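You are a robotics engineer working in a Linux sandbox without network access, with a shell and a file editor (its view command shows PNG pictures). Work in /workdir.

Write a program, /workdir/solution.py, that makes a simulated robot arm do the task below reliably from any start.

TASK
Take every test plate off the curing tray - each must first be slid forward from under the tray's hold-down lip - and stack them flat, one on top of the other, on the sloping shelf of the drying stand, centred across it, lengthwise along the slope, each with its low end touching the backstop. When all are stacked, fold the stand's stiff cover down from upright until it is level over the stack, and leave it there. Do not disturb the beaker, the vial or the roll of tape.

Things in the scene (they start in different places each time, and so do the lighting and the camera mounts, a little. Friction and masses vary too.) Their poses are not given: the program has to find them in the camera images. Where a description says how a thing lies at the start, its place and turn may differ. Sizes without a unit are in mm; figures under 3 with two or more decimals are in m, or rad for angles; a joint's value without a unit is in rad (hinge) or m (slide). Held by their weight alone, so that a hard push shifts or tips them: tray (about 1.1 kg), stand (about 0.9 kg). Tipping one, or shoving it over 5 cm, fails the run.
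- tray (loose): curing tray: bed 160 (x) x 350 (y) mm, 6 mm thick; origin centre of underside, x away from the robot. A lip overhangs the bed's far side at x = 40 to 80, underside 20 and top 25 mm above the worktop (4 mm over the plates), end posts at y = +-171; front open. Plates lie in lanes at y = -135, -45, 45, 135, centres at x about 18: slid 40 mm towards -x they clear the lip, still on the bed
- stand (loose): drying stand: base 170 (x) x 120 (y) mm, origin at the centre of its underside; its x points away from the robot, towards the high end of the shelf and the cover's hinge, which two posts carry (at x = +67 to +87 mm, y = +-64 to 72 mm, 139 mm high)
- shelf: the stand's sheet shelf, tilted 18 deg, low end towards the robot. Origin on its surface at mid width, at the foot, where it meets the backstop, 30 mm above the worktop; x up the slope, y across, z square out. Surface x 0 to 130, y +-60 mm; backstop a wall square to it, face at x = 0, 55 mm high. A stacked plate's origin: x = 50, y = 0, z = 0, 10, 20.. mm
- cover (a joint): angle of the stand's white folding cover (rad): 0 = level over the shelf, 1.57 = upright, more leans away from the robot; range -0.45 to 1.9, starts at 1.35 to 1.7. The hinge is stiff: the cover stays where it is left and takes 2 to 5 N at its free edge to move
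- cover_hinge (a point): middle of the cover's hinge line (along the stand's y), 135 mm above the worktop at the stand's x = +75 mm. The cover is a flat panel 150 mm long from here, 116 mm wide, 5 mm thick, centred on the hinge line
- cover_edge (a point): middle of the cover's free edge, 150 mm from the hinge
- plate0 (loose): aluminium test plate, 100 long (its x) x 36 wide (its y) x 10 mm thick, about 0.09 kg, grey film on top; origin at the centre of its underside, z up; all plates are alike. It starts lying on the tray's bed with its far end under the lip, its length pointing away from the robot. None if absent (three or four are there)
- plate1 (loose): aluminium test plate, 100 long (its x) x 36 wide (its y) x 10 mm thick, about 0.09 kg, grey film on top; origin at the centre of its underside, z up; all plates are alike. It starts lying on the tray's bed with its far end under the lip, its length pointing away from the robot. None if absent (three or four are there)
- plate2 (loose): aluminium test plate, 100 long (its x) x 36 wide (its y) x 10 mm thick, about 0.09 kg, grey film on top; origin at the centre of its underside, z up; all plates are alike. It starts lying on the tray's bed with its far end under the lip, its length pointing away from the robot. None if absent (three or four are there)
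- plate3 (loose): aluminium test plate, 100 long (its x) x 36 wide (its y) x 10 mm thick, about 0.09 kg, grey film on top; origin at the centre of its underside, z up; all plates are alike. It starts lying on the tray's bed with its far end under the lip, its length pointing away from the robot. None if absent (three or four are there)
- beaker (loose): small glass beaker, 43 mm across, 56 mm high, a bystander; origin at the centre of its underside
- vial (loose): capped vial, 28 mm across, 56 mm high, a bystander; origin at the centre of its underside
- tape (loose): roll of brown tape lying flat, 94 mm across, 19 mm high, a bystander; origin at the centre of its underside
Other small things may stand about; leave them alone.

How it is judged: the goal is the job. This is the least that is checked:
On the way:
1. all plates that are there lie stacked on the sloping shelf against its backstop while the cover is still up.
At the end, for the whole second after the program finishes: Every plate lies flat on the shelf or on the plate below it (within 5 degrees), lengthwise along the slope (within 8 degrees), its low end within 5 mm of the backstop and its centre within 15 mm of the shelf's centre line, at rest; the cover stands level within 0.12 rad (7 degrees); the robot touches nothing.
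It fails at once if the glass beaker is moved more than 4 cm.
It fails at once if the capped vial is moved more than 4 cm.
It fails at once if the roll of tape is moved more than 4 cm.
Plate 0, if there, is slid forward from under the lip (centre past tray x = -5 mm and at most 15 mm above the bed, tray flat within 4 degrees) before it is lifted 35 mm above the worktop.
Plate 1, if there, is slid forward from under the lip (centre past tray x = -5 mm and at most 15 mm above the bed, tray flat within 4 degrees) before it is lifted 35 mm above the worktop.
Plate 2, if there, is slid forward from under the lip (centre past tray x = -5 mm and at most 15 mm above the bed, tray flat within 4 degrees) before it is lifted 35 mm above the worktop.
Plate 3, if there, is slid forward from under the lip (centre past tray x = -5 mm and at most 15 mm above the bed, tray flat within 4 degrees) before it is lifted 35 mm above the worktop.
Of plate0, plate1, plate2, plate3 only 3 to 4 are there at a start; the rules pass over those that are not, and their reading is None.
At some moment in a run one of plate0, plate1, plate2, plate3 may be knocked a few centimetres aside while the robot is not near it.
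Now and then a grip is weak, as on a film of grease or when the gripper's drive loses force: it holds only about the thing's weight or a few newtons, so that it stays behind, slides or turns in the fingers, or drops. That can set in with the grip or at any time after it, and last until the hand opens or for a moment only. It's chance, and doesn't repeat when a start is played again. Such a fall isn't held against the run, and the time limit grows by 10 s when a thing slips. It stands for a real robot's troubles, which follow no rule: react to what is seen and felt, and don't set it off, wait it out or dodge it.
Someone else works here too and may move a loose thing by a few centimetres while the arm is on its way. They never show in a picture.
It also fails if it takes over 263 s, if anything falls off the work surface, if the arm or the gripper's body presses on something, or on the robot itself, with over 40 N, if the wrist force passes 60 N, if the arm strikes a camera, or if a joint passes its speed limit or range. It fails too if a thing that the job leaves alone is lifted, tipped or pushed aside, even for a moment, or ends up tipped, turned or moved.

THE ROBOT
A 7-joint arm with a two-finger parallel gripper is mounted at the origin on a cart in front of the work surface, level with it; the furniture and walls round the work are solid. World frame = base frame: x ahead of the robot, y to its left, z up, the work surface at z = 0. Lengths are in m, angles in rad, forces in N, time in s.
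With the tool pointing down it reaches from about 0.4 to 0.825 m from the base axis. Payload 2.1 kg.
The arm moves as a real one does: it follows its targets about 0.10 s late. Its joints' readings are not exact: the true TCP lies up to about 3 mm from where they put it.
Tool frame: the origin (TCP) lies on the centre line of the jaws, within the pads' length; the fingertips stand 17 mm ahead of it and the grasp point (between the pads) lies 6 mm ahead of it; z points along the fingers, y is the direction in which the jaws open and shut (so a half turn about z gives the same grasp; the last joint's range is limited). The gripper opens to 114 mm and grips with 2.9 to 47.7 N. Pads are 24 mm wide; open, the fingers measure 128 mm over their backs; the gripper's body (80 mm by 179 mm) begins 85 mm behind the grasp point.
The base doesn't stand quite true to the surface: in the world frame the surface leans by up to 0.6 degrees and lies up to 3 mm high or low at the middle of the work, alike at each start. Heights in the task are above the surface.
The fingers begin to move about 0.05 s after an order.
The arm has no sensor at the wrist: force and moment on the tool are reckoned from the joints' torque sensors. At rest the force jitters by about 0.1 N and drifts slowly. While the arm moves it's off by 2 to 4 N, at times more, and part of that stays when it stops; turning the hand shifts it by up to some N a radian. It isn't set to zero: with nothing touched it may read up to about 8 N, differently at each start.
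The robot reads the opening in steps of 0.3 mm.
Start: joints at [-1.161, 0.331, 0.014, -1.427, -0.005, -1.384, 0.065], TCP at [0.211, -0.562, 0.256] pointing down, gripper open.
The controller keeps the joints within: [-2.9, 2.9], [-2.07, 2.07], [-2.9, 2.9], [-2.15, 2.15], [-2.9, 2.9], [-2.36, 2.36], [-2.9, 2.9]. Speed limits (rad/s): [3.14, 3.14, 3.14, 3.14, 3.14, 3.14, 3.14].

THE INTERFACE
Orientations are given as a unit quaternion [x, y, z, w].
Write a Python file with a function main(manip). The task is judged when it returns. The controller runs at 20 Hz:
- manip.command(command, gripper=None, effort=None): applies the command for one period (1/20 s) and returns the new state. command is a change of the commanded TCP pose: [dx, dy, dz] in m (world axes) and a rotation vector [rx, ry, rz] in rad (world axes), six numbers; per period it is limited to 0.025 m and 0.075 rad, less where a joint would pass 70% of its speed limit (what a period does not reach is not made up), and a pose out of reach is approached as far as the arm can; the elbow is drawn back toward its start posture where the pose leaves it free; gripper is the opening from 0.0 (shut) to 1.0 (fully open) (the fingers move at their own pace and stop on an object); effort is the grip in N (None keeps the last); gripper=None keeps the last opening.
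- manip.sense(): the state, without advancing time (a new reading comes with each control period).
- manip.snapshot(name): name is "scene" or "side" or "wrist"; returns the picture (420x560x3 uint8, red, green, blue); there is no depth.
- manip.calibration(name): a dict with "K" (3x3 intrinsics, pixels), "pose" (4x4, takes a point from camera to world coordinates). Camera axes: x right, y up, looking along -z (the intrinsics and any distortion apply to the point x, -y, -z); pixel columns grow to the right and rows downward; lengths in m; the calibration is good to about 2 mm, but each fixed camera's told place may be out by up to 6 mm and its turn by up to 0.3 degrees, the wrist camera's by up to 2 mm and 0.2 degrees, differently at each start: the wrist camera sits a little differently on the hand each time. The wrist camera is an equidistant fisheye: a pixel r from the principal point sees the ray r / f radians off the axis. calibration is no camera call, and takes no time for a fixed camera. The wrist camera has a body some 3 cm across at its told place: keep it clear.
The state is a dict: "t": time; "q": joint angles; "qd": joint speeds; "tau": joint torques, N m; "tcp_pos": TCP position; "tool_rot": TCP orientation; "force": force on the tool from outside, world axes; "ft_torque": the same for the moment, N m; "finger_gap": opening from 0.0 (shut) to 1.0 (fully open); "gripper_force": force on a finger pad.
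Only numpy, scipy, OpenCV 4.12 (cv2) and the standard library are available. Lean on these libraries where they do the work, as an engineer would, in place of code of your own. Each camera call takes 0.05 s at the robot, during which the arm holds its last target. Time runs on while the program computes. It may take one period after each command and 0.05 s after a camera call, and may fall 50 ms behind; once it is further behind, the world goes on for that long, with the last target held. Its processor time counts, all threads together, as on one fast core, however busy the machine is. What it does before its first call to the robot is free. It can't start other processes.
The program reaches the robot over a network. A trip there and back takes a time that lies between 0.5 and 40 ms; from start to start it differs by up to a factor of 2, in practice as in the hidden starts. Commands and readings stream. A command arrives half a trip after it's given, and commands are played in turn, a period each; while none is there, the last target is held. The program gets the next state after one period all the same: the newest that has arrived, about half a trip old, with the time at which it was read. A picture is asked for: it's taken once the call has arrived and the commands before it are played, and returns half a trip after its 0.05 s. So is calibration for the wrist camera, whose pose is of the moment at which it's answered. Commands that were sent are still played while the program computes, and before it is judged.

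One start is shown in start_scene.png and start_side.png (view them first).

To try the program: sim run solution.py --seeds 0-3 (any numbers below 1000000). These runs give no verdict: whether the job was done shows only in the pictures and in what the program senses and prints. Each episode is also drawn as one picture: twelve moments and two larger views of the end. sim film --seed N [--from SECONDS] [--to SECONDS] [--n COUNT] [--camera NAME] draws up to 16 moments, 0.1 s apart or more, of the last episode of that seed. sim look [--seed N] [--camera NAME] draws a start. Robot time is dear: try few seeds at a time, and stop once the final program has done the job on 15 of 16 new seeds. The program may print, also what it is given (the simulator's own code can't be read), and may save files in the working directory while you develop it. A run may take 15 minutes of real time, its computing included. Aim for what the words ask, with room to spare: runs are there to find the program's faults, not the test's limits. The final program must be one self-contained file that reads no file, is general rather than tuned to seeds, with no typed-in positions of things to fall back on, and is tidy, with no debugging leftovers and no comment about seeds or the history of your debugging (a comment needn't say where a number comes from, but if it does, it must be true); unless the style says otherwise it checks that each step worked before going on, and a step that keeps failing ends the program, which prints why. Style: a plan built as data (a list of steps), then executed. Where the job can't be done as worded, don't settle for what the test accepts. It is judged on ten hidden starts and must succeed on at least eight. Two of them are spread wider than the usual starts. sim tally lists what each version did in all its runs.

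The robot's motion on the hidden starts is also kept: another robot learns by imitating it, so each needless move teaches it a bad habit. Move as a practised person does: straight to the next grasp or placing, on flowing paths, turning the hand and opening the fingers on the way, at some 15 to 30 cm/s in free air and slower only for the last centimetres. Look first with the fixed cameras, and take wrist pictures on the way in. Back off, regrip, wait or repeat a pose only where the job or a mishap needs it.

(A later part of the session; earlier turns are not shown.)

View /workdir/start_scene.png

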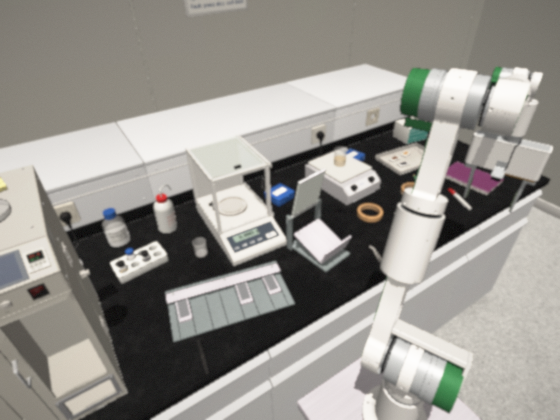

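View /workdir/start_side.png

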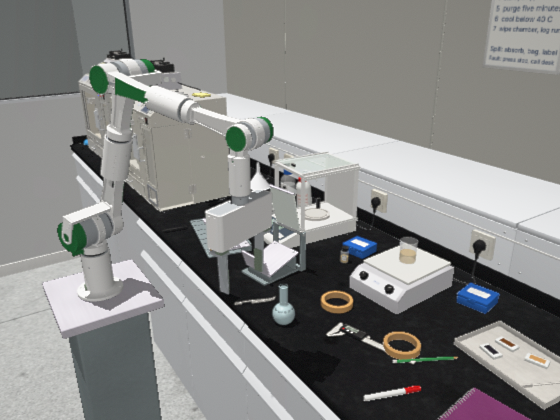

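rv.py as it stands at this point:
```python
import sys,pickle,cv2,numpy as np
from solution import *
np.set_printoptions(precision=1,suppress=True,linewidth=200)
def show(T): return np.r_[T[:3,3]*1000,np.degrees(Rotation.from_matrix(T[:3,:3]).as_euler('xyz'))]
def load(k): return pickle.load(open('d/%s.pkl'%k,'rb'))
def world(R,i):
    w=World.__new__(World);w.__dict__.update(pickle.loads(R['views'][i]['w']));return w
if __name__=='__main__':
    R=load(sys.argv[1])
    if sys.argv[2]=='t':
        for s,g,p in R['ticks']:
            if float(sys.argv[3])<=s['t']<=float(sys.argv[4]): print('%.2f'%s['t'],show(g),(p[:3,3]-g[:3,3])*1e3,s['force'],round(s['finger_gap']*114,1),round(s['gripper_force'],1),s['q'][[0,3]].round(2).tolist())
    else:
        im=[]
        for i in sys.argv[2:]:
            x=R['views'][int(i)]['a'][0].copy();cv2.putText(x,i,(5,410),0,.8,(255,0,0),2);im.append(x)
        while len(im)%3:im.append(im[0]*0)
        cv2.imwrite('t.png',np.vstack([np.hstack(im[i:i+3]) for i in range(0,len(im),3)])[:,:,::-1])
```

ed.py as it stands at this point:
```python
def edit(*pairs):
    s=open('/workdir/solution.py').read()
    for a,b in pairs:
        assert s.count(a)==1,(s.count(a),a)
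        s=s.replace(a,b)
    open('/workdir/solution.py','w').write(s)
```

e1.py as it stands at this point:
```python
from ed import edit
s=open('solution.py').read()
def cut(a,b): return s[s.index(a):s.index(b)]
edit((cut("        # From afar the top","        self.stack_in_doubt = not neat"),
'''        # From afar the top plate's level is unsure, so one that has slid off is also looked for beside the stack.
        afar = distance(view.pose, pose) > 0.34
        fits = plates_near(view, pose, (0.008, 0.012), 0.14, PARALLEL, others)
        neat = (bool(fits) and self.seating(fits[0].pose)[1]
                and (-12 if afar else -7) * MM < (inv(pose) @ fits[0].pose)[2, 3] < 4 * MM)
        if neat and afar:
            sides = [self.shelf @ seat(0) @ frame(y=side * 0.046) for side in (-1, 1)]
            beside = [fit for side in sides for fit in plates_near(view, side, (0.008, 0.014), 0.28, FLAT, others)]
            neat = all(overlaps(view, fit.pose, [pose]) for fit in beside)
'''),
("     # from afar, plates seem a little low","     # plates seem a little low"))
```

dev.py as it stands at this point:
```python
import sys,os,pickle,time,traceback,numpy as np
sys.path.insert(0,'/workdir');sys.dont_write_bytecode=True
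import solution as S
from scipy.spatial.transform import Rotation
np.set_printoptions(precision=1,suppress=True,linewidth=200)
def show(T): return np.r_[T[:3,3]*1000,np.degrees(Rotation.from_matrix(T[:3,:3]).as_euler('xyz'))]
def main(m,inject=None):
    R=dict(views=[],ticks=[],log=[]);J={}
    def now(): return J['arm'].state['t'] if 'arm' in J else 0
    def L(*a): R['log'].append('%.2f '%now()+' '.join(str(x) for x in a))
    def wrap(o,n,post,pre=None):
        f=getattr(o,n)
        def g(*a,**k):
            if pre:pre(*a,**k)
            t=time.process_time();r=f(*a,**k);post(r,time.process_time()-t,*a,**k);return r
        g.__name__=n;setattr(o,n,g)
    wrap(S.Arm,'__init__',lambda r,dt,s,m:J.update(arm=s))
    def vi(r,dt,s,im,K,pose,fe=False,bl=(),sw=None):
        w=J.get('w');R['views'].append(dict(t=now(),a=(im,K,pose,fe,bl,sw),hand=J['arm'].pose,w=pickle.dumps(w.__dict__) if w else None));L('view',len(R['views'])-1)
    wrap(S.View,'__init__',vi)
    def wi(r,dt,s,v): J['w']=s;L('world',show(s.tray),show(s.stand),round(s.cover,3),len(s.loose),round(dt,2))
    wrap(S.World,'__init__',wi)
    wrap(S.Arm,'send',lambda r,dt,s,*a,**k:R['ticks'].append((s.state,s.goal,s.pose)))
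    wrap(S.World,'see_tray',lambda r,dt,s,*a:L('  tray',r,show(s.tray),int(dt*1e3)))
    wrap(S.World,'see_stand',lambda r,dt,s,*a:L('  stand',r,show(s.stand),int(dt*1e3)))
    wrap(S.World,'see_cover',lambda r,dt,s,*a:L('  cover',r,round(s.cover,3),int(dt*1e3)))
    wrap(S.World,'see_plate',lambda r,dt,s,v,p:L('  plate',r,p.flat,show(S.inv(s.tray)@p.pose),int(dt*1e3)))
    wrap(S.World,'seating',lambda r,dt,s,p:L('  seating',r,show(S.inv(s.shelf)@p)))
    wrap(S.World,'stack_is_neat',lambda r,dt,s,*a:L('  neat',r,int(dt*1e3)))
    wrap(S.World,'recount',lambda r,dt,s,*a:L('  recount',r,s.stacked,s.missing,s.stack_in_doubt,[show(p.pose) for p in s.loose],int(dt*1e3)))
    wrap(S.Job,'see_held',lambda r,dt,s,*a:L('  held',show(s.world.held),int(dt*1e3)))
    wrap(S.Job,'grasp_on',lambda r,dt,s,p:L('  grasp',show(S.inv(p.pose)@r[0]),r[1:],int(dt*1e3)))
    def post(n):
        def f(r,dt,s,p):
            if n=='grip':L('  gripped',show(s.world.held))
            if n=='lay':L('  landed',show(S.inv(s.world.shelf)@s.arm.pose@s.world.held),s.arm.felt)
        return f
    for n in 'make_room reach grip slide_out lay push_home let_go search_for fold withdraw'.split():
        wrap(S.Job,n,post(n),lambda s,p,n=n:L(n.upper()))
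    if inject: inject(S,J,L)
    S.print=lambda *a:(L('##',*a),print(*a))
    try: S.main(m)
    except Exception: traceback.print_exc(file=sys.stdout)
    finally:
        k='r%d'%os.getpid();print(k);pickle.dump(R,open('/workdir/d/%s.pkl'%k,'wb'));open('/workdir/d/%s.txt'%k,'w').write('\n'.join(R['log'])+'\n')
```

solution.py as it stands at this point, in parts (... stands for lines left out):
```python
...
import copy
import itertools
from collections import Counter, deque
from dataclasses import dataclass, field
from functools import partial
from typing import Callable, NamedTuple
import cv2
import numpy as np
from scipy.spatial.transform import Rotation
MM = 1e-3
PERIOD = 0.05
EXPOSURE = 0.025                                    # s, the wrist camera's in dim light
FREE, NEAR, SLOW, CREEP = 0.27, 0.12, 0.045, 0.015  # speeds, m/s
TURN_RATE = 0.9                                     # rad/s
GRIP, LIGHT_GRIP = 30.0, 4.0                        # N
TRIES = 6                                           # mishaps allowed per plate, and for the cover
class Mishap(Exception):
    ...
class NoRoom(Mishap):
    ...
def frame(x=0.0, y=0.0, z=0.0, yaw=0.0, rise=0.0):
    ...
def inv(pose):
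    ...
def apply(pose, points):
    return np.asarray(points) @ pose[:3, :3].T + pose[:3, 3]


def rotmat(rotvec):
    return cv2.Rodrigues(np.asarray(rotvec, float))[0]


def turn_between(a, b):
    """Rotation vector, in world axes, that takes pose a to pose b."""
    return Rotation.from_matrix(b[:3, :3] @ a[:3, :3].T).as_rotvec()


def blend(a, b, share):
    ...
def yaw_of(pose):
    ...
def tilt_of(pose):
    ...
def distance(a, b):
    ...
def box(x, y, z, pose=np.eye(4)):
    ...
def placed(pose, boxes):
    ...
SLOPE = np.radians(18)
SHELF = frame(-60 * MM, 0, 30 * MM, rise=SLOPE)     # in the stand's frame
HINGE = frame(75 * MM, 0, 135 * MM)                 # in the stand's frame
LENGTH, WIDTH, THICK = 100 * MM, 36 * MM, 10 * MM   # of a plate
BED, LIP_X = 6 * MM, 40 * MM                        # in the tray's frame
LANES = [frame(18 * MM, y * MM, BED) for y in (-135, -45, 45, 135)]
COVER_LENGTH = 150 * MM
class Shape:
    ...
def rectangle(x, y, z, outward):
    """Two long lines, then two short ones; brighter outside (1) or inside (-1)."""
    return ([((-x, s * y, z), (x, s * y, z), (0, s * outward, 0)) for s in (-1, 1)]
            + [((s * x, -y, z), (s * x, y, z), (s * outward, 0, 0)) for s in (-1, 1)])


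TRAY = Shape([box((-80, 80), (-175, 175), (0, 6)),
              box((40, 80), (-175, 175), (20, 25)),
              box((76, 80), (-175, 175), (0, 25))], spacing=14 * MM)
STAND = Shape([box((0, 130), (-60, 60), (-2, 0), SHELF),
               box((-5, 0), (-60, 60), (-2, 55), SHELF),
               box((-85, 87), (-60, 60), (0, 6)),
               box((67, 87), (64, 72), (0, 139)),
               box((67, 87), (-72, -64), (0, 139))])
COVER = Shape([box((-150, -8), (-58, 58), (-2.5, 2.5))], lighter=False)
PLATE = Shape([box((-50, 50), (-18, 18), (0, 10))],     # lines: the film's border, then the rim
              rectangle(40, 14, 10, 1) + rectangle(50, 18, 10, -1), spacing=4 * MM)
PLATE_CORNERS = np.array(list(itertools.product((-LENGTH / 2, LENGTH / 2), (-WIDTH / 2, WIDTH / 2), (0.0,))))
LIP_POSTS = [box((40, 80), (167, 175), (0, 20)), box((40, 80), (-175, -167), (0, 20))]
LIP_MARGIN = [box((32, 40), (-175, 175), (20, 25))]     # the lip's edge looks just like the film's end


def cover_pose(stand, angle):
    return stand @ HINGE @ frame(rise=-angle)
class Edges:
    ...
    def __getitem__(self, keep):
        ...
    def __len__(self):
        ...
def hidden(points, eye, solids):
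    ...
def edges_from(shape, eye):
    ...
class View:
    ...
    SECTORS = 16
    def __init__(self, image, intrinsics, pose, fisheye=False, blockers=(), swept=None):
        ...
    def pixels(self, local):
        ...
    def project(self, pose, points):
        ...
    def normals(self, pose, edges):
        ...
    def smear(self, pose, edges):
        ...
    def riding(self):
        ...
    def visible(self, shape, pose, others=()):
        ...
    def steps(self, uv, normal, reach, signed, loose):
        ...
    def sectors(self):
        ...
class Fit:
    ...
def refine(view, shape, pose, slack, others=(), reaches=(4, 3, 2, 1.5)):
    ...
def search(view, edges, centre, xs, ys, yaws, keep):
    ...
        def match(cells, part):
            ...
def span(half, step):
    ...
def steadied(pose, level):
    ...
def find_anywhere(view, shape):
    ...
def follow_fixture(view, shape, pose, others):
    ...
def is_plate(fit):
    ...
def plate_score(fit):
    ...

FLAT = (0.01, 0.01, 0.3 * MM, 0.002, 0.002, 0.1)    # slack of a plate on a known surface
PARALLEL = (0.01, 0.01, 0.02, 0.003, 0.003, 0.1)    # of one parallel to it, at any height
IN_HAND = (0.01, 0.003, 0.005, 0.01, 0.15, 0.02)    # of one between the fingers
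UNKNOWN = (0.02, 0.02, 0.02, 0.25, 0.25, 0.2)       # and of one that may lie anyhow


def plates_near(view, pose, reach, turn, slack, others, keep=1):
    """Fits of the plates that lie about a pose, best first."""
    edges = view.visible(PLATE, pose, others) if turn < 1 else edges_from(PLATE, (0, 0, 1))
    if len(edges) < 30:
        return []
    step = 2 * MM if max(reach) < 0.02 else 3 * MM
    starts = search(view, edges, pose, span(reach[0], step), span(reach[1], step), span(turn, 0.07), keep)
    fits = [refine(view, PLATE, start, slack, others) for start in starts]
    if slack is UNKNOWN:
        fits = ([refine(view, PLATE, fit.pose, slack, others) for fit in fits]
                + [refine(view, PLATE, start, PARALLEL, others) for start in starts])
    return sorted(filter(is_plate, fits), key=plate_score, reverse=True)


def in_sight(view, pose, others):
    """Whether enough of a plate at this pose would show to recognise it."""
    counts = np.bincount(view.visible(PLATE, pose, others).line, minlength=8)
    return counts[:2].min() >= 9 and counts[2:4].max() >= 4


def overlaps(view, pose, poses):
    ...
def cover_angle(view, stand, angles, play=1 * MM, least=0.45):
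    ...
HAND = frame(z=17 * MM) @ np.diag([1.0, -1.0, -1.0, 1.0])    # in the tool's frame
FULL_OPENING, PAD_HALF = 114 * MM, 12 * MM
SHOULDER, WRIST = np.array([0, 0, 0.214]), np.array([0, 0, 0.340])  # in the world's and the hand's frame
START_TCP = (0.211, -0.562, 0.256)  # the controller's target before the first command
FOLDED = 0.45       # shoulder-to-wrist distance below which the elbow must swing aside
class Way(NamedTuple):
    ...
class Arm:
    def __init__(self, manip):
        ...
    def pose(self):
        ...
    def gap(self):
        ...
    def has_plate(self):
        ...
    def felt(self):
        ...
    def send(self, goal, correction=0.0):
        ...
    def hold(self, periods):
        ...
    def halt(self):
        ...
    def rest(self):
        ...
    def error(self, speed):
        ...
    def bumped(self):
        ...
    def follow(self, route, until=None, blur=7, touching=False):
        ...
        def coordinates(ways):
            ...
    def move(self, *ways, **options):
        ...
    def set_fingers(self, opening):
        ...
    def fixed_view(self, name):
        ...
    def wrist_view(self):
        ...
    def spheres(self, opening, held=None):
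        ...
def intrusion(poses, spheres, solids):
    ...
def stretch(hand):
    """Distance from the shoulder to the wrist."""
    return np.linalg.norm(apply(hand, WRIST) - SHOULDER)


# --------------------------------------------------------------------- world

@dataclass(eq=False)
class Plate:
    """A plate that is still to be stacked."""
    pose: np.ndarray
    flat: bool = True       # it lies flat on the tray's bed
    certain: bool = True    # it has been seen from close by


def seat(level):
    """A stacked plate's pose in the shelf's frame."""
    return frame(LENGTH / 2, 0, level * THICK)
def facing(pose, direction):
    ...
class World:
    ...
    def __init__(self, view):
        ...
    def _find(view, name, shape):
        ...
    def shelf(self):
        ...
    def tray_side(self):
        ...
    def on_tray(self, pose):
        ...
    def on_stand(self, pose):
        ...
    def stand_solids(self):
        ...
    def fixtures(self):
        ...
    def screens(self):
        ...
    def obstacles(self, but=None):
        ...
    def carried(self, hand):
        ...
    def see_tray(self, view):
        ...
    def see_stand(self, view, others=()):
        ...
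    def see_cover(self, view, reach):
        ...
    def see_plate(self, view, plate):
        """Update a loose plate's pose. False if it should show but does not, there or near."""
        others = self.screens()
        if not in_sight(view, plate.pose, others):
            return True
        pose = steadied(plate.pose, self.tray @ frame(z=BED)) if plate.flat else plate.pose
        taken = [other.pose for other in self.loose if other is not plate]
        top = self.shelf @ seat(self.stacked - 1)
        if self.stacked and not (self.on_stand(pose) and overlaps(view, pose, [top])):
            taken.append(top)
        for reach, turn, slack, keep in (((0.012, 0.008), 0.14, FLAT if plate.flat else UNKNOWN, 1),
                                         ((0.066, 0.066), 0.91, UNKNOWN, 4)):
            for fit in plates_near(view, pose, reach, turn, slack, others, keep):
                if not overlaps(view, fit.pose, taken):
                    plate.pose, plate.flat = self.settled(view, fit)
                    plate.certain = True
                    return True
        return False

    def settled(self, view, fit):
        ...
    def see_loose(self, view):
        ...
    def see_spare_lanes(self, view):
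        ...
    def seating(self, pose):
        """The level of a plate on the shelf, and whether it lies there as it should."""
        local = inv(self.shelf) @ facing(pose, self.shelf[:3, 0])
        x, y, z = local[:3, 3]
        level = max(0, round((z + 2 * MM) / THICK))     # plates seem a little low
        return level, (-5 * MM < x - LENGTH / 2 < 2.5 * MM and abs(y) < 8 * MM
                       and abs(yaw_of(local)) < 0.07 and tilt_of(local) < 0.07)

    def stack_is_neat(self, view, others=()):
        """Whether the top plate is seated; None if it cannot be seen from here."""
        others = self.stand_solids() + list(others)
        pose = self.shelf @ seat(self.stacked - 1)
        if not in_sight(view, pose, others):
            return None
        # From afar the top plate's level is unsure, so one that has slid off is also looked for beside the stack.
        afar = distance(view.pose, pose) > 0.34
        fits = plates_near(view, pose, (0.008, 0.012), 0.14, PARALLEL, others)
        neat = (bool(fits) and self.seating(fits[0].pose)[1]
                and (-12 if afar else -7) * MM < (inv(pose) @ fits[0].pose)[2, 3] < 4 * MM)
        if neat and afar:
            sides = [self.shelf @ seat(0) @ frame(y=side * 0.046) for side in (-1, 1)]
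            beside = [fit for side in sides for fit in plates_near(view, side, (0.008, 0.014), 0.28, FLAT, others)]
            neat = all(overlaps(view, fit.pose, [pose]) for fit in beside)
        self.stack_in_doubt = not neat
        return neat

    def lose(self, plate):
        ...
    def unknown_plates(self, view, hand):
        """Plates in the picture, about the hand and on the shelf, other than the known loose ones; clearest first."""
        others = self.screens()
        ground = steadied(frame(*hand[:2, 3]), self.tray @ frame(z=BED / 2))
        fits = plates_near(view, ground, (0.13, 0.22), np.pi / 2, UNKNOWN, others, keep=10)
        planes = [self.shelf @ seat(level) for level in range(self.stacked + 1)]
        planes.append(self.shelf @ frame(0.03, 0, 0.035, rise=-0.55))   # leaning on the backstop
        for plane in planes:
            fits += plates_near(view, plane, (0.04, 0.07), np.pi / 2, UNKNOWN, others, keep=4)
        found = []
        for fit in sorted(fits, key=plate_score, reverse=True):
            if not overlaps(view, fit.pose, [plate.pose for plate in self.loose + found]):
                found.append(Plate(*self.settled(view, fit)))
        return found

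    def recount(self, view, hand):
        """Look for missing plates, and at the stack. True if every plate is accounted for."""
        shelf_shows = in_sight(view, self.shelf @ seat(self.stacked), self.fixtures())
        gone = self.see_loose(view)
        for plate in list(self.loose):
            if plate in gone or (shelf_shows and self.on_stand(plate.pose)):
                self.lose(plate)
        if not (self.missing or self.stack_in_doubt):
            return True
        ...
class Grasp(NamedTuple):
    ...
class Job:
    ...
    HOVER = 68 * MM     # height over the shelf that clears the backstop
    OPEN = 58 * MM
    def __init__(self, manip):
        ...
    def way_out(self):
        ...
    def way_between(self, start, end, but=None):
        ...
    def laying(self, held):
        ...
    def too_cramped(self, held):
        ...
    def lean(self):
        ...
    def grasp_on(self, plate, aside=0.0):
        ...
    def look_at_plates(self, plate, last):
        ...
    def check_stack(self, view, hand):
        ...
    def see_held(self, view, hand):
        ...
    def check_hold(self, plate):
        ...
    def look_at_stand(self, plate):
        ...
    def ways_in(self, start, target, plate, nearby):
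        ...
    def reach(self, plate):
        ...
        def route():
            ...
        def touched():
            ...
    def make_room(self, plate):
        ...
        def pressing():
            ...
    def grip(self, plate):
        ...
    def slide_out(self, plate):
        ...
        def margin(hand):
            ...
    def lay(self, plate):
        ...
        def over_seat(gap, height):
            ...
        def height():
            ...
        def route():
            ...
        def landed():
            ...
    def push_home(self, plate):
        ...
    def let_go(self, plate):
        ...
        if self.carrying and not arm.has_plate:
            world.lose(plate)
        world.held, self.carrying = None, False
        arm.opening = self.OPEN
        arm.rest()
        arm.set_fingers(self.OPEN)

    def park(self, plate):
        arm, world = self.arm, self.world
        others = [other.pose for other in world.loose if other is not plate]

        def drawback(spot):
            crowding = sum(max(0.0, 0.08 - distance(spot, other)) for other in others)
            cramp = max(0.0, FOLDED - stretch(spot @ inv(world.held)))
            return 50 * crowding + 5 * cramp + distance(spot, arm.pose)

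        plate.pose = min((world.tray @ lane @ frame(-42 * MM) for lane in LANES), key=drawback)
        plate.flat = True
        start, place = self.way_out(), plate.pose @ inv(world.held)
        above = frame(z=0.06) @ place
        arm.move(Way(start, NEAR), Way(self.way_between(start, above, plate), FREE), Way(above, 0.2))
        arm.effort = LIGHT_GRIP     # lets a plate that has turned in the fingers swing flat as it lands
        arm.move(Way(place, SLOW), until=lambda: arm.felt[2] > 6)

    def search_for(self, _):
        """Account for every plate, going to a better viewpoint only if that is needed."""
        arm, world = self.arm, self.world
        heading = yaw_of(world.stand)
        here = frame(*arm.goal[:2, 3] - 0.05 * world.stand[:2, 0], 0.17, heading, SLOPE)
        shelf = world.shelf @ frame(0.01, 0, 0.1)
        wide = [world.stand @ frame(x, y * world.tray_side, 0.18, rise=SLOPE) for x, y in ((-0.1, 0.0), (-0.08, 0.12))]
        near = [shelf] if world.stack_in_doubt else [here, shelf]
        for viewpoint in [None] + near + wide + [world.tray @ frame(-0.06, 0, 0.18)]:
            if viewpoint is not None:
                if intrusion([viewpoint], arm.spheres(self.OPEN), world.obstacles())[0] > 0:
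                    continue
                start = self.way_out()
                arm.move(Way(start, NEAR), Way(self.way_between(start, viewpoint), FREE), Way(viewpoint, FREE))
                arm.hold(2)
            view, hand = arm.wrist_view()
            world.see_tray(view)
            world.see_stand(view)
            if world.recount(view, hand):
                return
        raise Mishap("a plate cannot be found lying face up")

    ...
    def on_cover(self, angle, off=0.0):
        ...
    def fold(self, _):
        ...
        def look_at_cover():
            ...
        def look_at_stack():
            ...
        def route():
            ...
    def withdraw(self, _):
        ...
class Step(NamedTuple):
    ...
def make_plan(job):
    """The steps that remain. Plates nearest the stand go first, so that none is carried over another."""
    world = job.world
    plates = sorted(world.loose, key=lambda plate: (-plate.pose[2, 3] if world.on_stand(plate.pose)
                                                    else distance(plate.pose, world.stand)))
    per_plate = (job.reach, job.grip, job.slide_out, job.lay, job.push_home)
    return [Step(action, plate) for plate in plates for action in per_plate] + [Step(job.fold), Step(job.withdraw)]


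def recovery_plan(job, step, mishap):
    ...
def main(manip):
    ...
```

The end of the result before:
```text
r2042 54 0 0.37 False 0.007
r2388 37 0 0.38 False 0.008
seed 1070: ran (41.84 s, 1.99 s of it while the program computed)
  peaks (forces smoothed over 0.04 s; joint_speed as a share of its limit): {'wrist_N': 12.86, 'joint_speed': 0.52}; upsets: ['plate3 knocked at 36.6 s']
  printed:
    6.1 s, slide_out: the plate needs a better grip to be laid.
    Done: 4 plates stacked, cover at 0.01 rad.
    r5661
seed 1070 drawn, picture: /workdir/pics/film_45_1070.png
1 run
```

```bash
cd /workdir && tail -22 d/r5661.txt | cut -c1-150; python3 rv.py r5661 26 27 28
```

View /workdir/t.png

```text
33.92 view 25
33.92   held [ 2.6 -1.5 -4.1  0.1 -5.5 -0.4] 11
33.92   stand True [483.5 -89.3  -1.3   0.1  -0.1  10.5] 35
33.92   neat None 3
34.73   landed [52.2 -0.5 29.4 -0.  -0.  -0.2] [-4.1  1.3 11.4]
34.73 PUSH_HOME
35.49 view 26
35.49   stand True [483.5 -90.2  -1.2  -0.   -0.1  10.4] 43
35.49   seating (3, np.True_) [49.7 -1.1 30.   0.   0.   0. ]
35.49   neat True 7
35.49 FOLD
36.60 view 27
36.60   stand True [482.  -91.1  -1.3   0.    0.   10.4] 39
36.60   cover True 1.562 11
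37.02 view 28
37.02   stand True [481.8 -91.1  -0.2   0.    0.1  10.4] 30
37.02   seating (2, np.True_) [47.7  0.1 15.3 -0.   0.   0.3]
37.02   neat False 3
39.57 WITHDRAW
40.48 view 29
40.48   cover True 0.008 23
40.48 ## Done: 4 plates stacked, cover at 0.01 rad.
```

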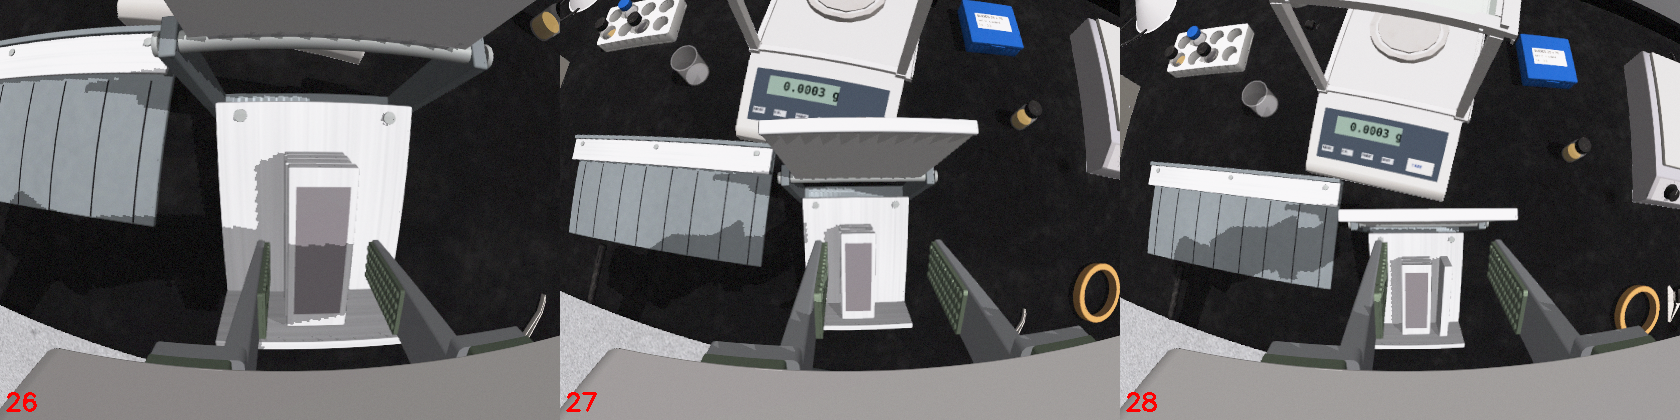

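```bash
cd /workdir && cat > e1.py <<'E'
from ed import edit
s=open('solution.py').read()
def cut(a,b): return s[s.index(a):s.index(b)]
edit(
('''        self.stack_in_doubt = not neat
        return neat
''','''        self.stack_in_doubt = not neat
        return bool(neat)
'''),
('''def turn_between(a, b):''','''def rolled(angle):
    """Pose turned about its x axis."""
    out = np.eye(4)
    out[:3, :3] = rotmat((angle, 0, 0))
    return out


def turn_between(a, b):'''),
('''PLATE_CORNERS =''','''STOOD_UP = frame(0, -THICK / 2, WIDTH / 2) @ rolled(-np.pi / 2)     # a plate on its edge, its film facing along y
PLATE_ON_EDGE = Shape(placed(STOOD_UP, PLATE.solids),
                      [(*apply(STOOD_UP, np.array([a, b]) * MM) / MM, STOOD_UP[:3, :3] @ side)
                       for a, b, side in PLATE.lines], PLATE.spacing)
PLATE_CORNERS ='''),
(cut('def plates_near(','def in_sight('),'''def plates_near(view, pose, reach, turn, slack, others, keep=1, shape=PLATE):
    """Fits of the plates that lie about a pose, best first."""
    edges = view.visible(shape, pose, others) if turn < 1 else edges_from(shape, (0, 0, 1))
    if len(edges) < 30:
        return []
    step = 2 * MM if max(reach) < 0.02 else 3 * MM
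    starts = search(view, edges, pose, span(reach[0], step), span(reach[1], step), span(turn, 0.07), keep)
    fits = [refine(view, shape, start, slack, others) for start in starts]
    if slack is UNKNOWN:
        fits = ([refine(view, shape, fit.pose, slack, others) for fit in fits]
                + [refine(view, shape, start, PARALLEL, others) for start in starts])
    return sorted(filter(is_plate, fits), key=plate_score, reverse=True)


'''),
('''    certain: bool = True    # it has been seen from close by
''','''    certain: bool = True    # it has been seen from close by

    @property
    def on_edge(self):
        return tilt_of(self.pose) > 1.3
'''),
('''        if not in_sight(view, plate.pose, others):
            return True''','''        if plate.on_edge or not in_sight(view, plate.pose, others):
            return True'''),
('''                found.append(Plate(*self.settled(view, fit)))
        return found
''','''                found.append(Plate(*self.settled(view, fit)))
        return found + self.plates_on_edge(view)

    def plates_on_edge(self, view):
        """A plate that has tumbled off the stack and stands beside it, if its film faces the camera."""
        for turn in (0, np.pi):
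            spot = self.shelf @ seat(0) @ frame(yaw=turn) @ frame(y=0.04)
            if apply(inv(spot), view.eye)[1] > 0.04:
                fits = plates_near(view, spot, (0.012, 0.018), 0.35, FLAT, self.screens(), 2, PLATE_ON_EDGE)
                return [Plate(fit.pose @ STOOD_UP, flat=False) for fit in fits[:1]]
        return []
'''),
(cut('    def park(self, plate):','    def search_for('),'''    def park(self, plate, tilt=np.eye(4), lift=0.0, effort=LIGHT_GRIP):
        """Set the held plate down on a free part of the tray, tilted if asked.

        The light grip lets a plate that has turned in the fingers swing flat as it lands.
        """
        arm, world = self.arm, self.world
        others = [other.pose for other in world.loose if other is not plate]

        def drawback(spot):
            hand = spot @ tilt @ inv(world.held)
            crowding = sum(max(0.0, 0.08 - distance(spot, other)) for other in others)
            crowding += max(0.0, intrusion([hand], arm.spheres(self.OPEN), world.stand_solids())[0])
            return 50 * crowding + 5 * max(0.0, FOLDED - stretch(hand)) + distance(hand @ frame(z=0.15), arm.pose)

        spot = min((world.tray @ lane @ frame(-42 * MM) for lane in LANES), key=drawback)
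        plate.pose, plate.flat = spot, True
        start, place = frame(*world.shelf[:3, 2] * lift) @ self.way_out(), spot @ tilt @ inv(world.held)
        above = frame(z=0.06) @ place
        arm.move(Way(start, NEAR), Way(self.way_between(start, above, plate), FREE), Way(above, 0.2))
        arm.effort = effort
        arm.move(Way(place, SLOW), until=lambda: arm.felt[2] > 6)

    def pinch(self, plate):
        """Take a plate that stands on its edge by the part that rises above the stack."""
        arm, world = self.arm, self.world
        pose = facing(plate.pose, world.shelf[:3, 0])
        x, y, _ = apply(inv(world.shelf) @ pose, (0, 0, THICK / 2))
        target = world.shelf @ frame(x, y, max(world.stacked * THICK, 24 * MM), yaw_of(inv(world.shelf) @ pose))
        start, above = self.way_out(), target @ frame(z=50 * MM)
        arm.opening, arm.effort = 28 * MM, GRIP
        arm.move(Way(start, NEAR), Way(self.way_between(start, above, plate), FREE), Way(above, 0.2),
                 Way(target @ frame(z=16 * MM), NEAR), Way(target @ frame(z=3 * MM), SLOW))
        if arm.move(Way(target @ frame(z=-2 * MM), CREEP), until=lambda: arm.felt[2] > 2, blur=2):
            arm.move(Way(arm.goal @ frame(z=0.8 * MM), CREEP), blur=2, touching=True)
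        arm.set_fingers(0.0)
        if abs(arm.gap - THICK) > 3 * MM:
            raise Mishap(f"the fingers closed to {arm.gap / MM:.0f} mm, not on a plate's thickness")
        world.held = inv(arm.pose) @ pose

    def tip_face_up(self, plate):
        """Stand the pinched plate on the tray, leaning far enough to fall on its back when let go."""
        side, lean = np.sign(self.world.held[1, 2]), np.radians(55)
        tilt = frame(y=side * WIDTH / 2) @ rolled(-side * lean) @ frame(y=-side * WIDTH / 2)
        self.park(plate, tilt, lift=WIDTH, effort=GRIP)
        if abs(self.arm.gap - THICK) > 3 * MM:
            raise Mishap("the plate fell from the fingers")
        self.let_go(plate)

'''),
('''        near = [shelf] if world.stack_in_doubt else [here, shelf]
        for viewpoint in [None] + near + wide + [world.tray @ frame(-0.06, 0, 0.18)]:
''','''        sides = [shelf @ frame(y=0.11 * side * world.tray_side - arm.mount[1, 3]) for side in (1, -1)]
        tray = world.tray @ frame(-0.06, 0, 0.18)
        tour = [shelf, *sides, *wide, tray] if world.stack_in_doubt else [here, shelf, *wide, tray, *sides]
        for viewpoint in [None] + tour:
'''),
('''    return [Step(action, plate) for plate in plates for action in per_plate] + [Step(job.fold), Step(job.withdraw)]
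''','''    righting = [Step(action, plate) for plate in plates if plate.on_edge for action in (job.pinch, job.tip_face_up)]
    stacking = [Step(action, plate) for plate in plates for action in per_plate]
    return righting + stacking + [Step(job.fold), Step(job.withdraw)]
'''),
('a plate cannot be found lying face up','a plate cannot be found with its film showing'),
)
E
python3 e1.py; sed -i "s/'make_room reach/'pinch tip_face_up make_room reach/" dev.py; awk 'length>120{print FNR": "length}' solution.py; python3 -c "
from rv import *
print(PLATE_ON_EDGE.lines[0],STOOD_UP)
for side in (1,-1):
  t=frame(y=side*WIDTH/2)@rolled(-side*.96)@frame(y=-side*WIDTH/2);print(show(t),t[:3,2])
" && sim run dev.py --seeds 1070
```

```text
(array([-40.,   5.,  32.]), array([40.,  5., 32.]), array([ 0., -0.,  1.])) [[ 1.  0.  0.  0.]
 [ 0.  0.  1. -0.]
 [ 0. -1.  0.  0.]
 [ 0.  0.  0.  1.]]
[  0.    7.7  14.7 -55.    0.    0. ] [0.  0.8 0.6]
[ 0.  -7.7 14.7 55.   0.   0. ] [ 0.  -0.8  0.6]
seed 1070: ran (41.62 s, 1.82 s of it while the program computed)
  peaks (forces smoothed over 0.04 s; joint_speed as a share of its limit): {'wrist_N': 11.05, 'joint_speed': 0.52}; upsets: ['plate3 knocked at 36.4 s']
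  printed:
    6.1 s, slide_out: the plate needs a better grip to be laid.
    Done: 4 plates stacked, cover at 0.01 rad.
    r5731
seed 1070 drawn, picture: /workdir/pics/film_46_1070.png
1 run
```

```bash
cd /workdir && tail -18 d/r5731.txt | cut -c1-150; python3 rv.py r5731 27 28 29
```

View /workdir/t.png

```text
34.59   landed [52.2 -0.7 29.4 -0.  -0.  -0.2] [-5.6  0.9 12. ]
34.59 PUSH_HOME
35.36 view 26
35.36   stand True [483.4 -90.2  -1.2   0.   -0.   10.5] 31
35.36   seating (3, np.True_) [49.6 -1.  29.8  0.   0.  -0. ]
35.36   neat True 7
35.36 FOLD
36.42 view 27
36.42   stand True [482.  -91.2  -1.3  -0.    0.1  10.4] 31
36.42   cover True 1.562 7
36.78 view 28
36.78   stand True [481.8 -91.2  -1.3   0.    0.   10.4] 27
36.78   seating (2, np.True_) [49.3 -0.7 18.6  0.   0.   0.2]
36.78   neat True 20
39.33 WITHDRAW
40.25 view 29
40.25   cover True 0.008 26
40.25 ## Done: 4 plates stacked, cover at 0.01 rad.
```

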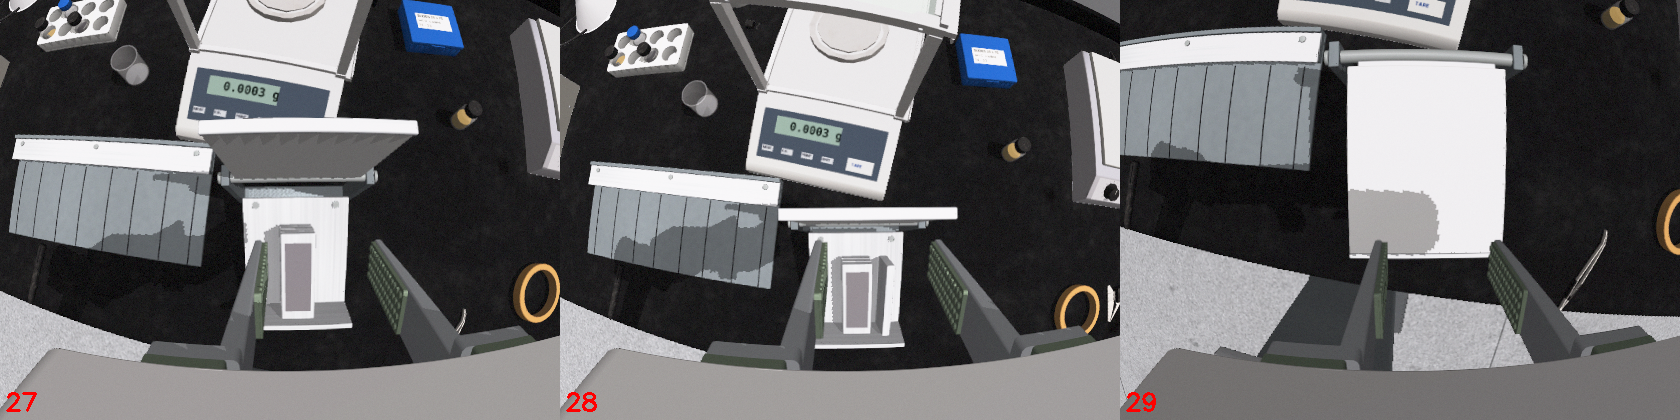

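```bash
cd /workdir && cat > e1.py <<'E'
from ed import edit
s=open('solution.py').read()
def cut(a,b): return s[s.index(a):s.index(b)]
edit((cut("        # From afar the top","    def lose("),
'''        fits = plates_near(view, pose, (0.008, 0.012), 0.14, PARALLEL, others)
        neat = bool(fits) and self.seating(fits[0].pose) == (self.stacked - 1, True)
        self.stack_in_doubt = not neat
        return neat

'''),
("max(0, round((z + 2 * MM) / THICK))     # plates seem a little low","max(0, round((z + 2.5 * MM) / THICK))   # from afar, plates seem a little low"))
E
python3 e1.py; sim run dev.py --seeds 1070
```

```text
seed 1070: ran (103.55 s, 21.76 s of it while the program computed)
  peaks (forces smoothed over 0.04 s; joint_speed as a share of its limit): {'wrist_N': 26.66, 'joint_speed': 0.74}; upsets: ['plate3 knocked at 36.5 s']
  printed:
    6.1 s, slide_out: the plate needs a better grip to be laid.
    37.1 s, fold: the stack has been disturbed.
    48.8 s, reach: the plate is not where it was.
    61.5 s, reach: the plate is not where it was.
    75.4 s, pinch: the fingers closed to 3 mm, not on a plate's thickness.
    78.1 s, pinch: the fingers closed to 3 mm, not on a plate's thickness.
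    83.3 s, lay: the stack has been disturbed.
    90.9 s, reach: a finger landed on something.
    92.7 s, reach: a finger landed on something.
    94.6 s, reach: a finger landed on something.
    96.5 s, reach: a finger landed on something.
    98.4 s, reach: a finger landed on something.
    100.3 s, reach: a finger landed on something.
    102.2 s, reach: a finger landed on something.
    Stopped with 1 plates stacked: the next step keeps failing.
    r5798
seed 1070 drawn, picture: /workdir/pics/film_47_1070.png
1 run
```

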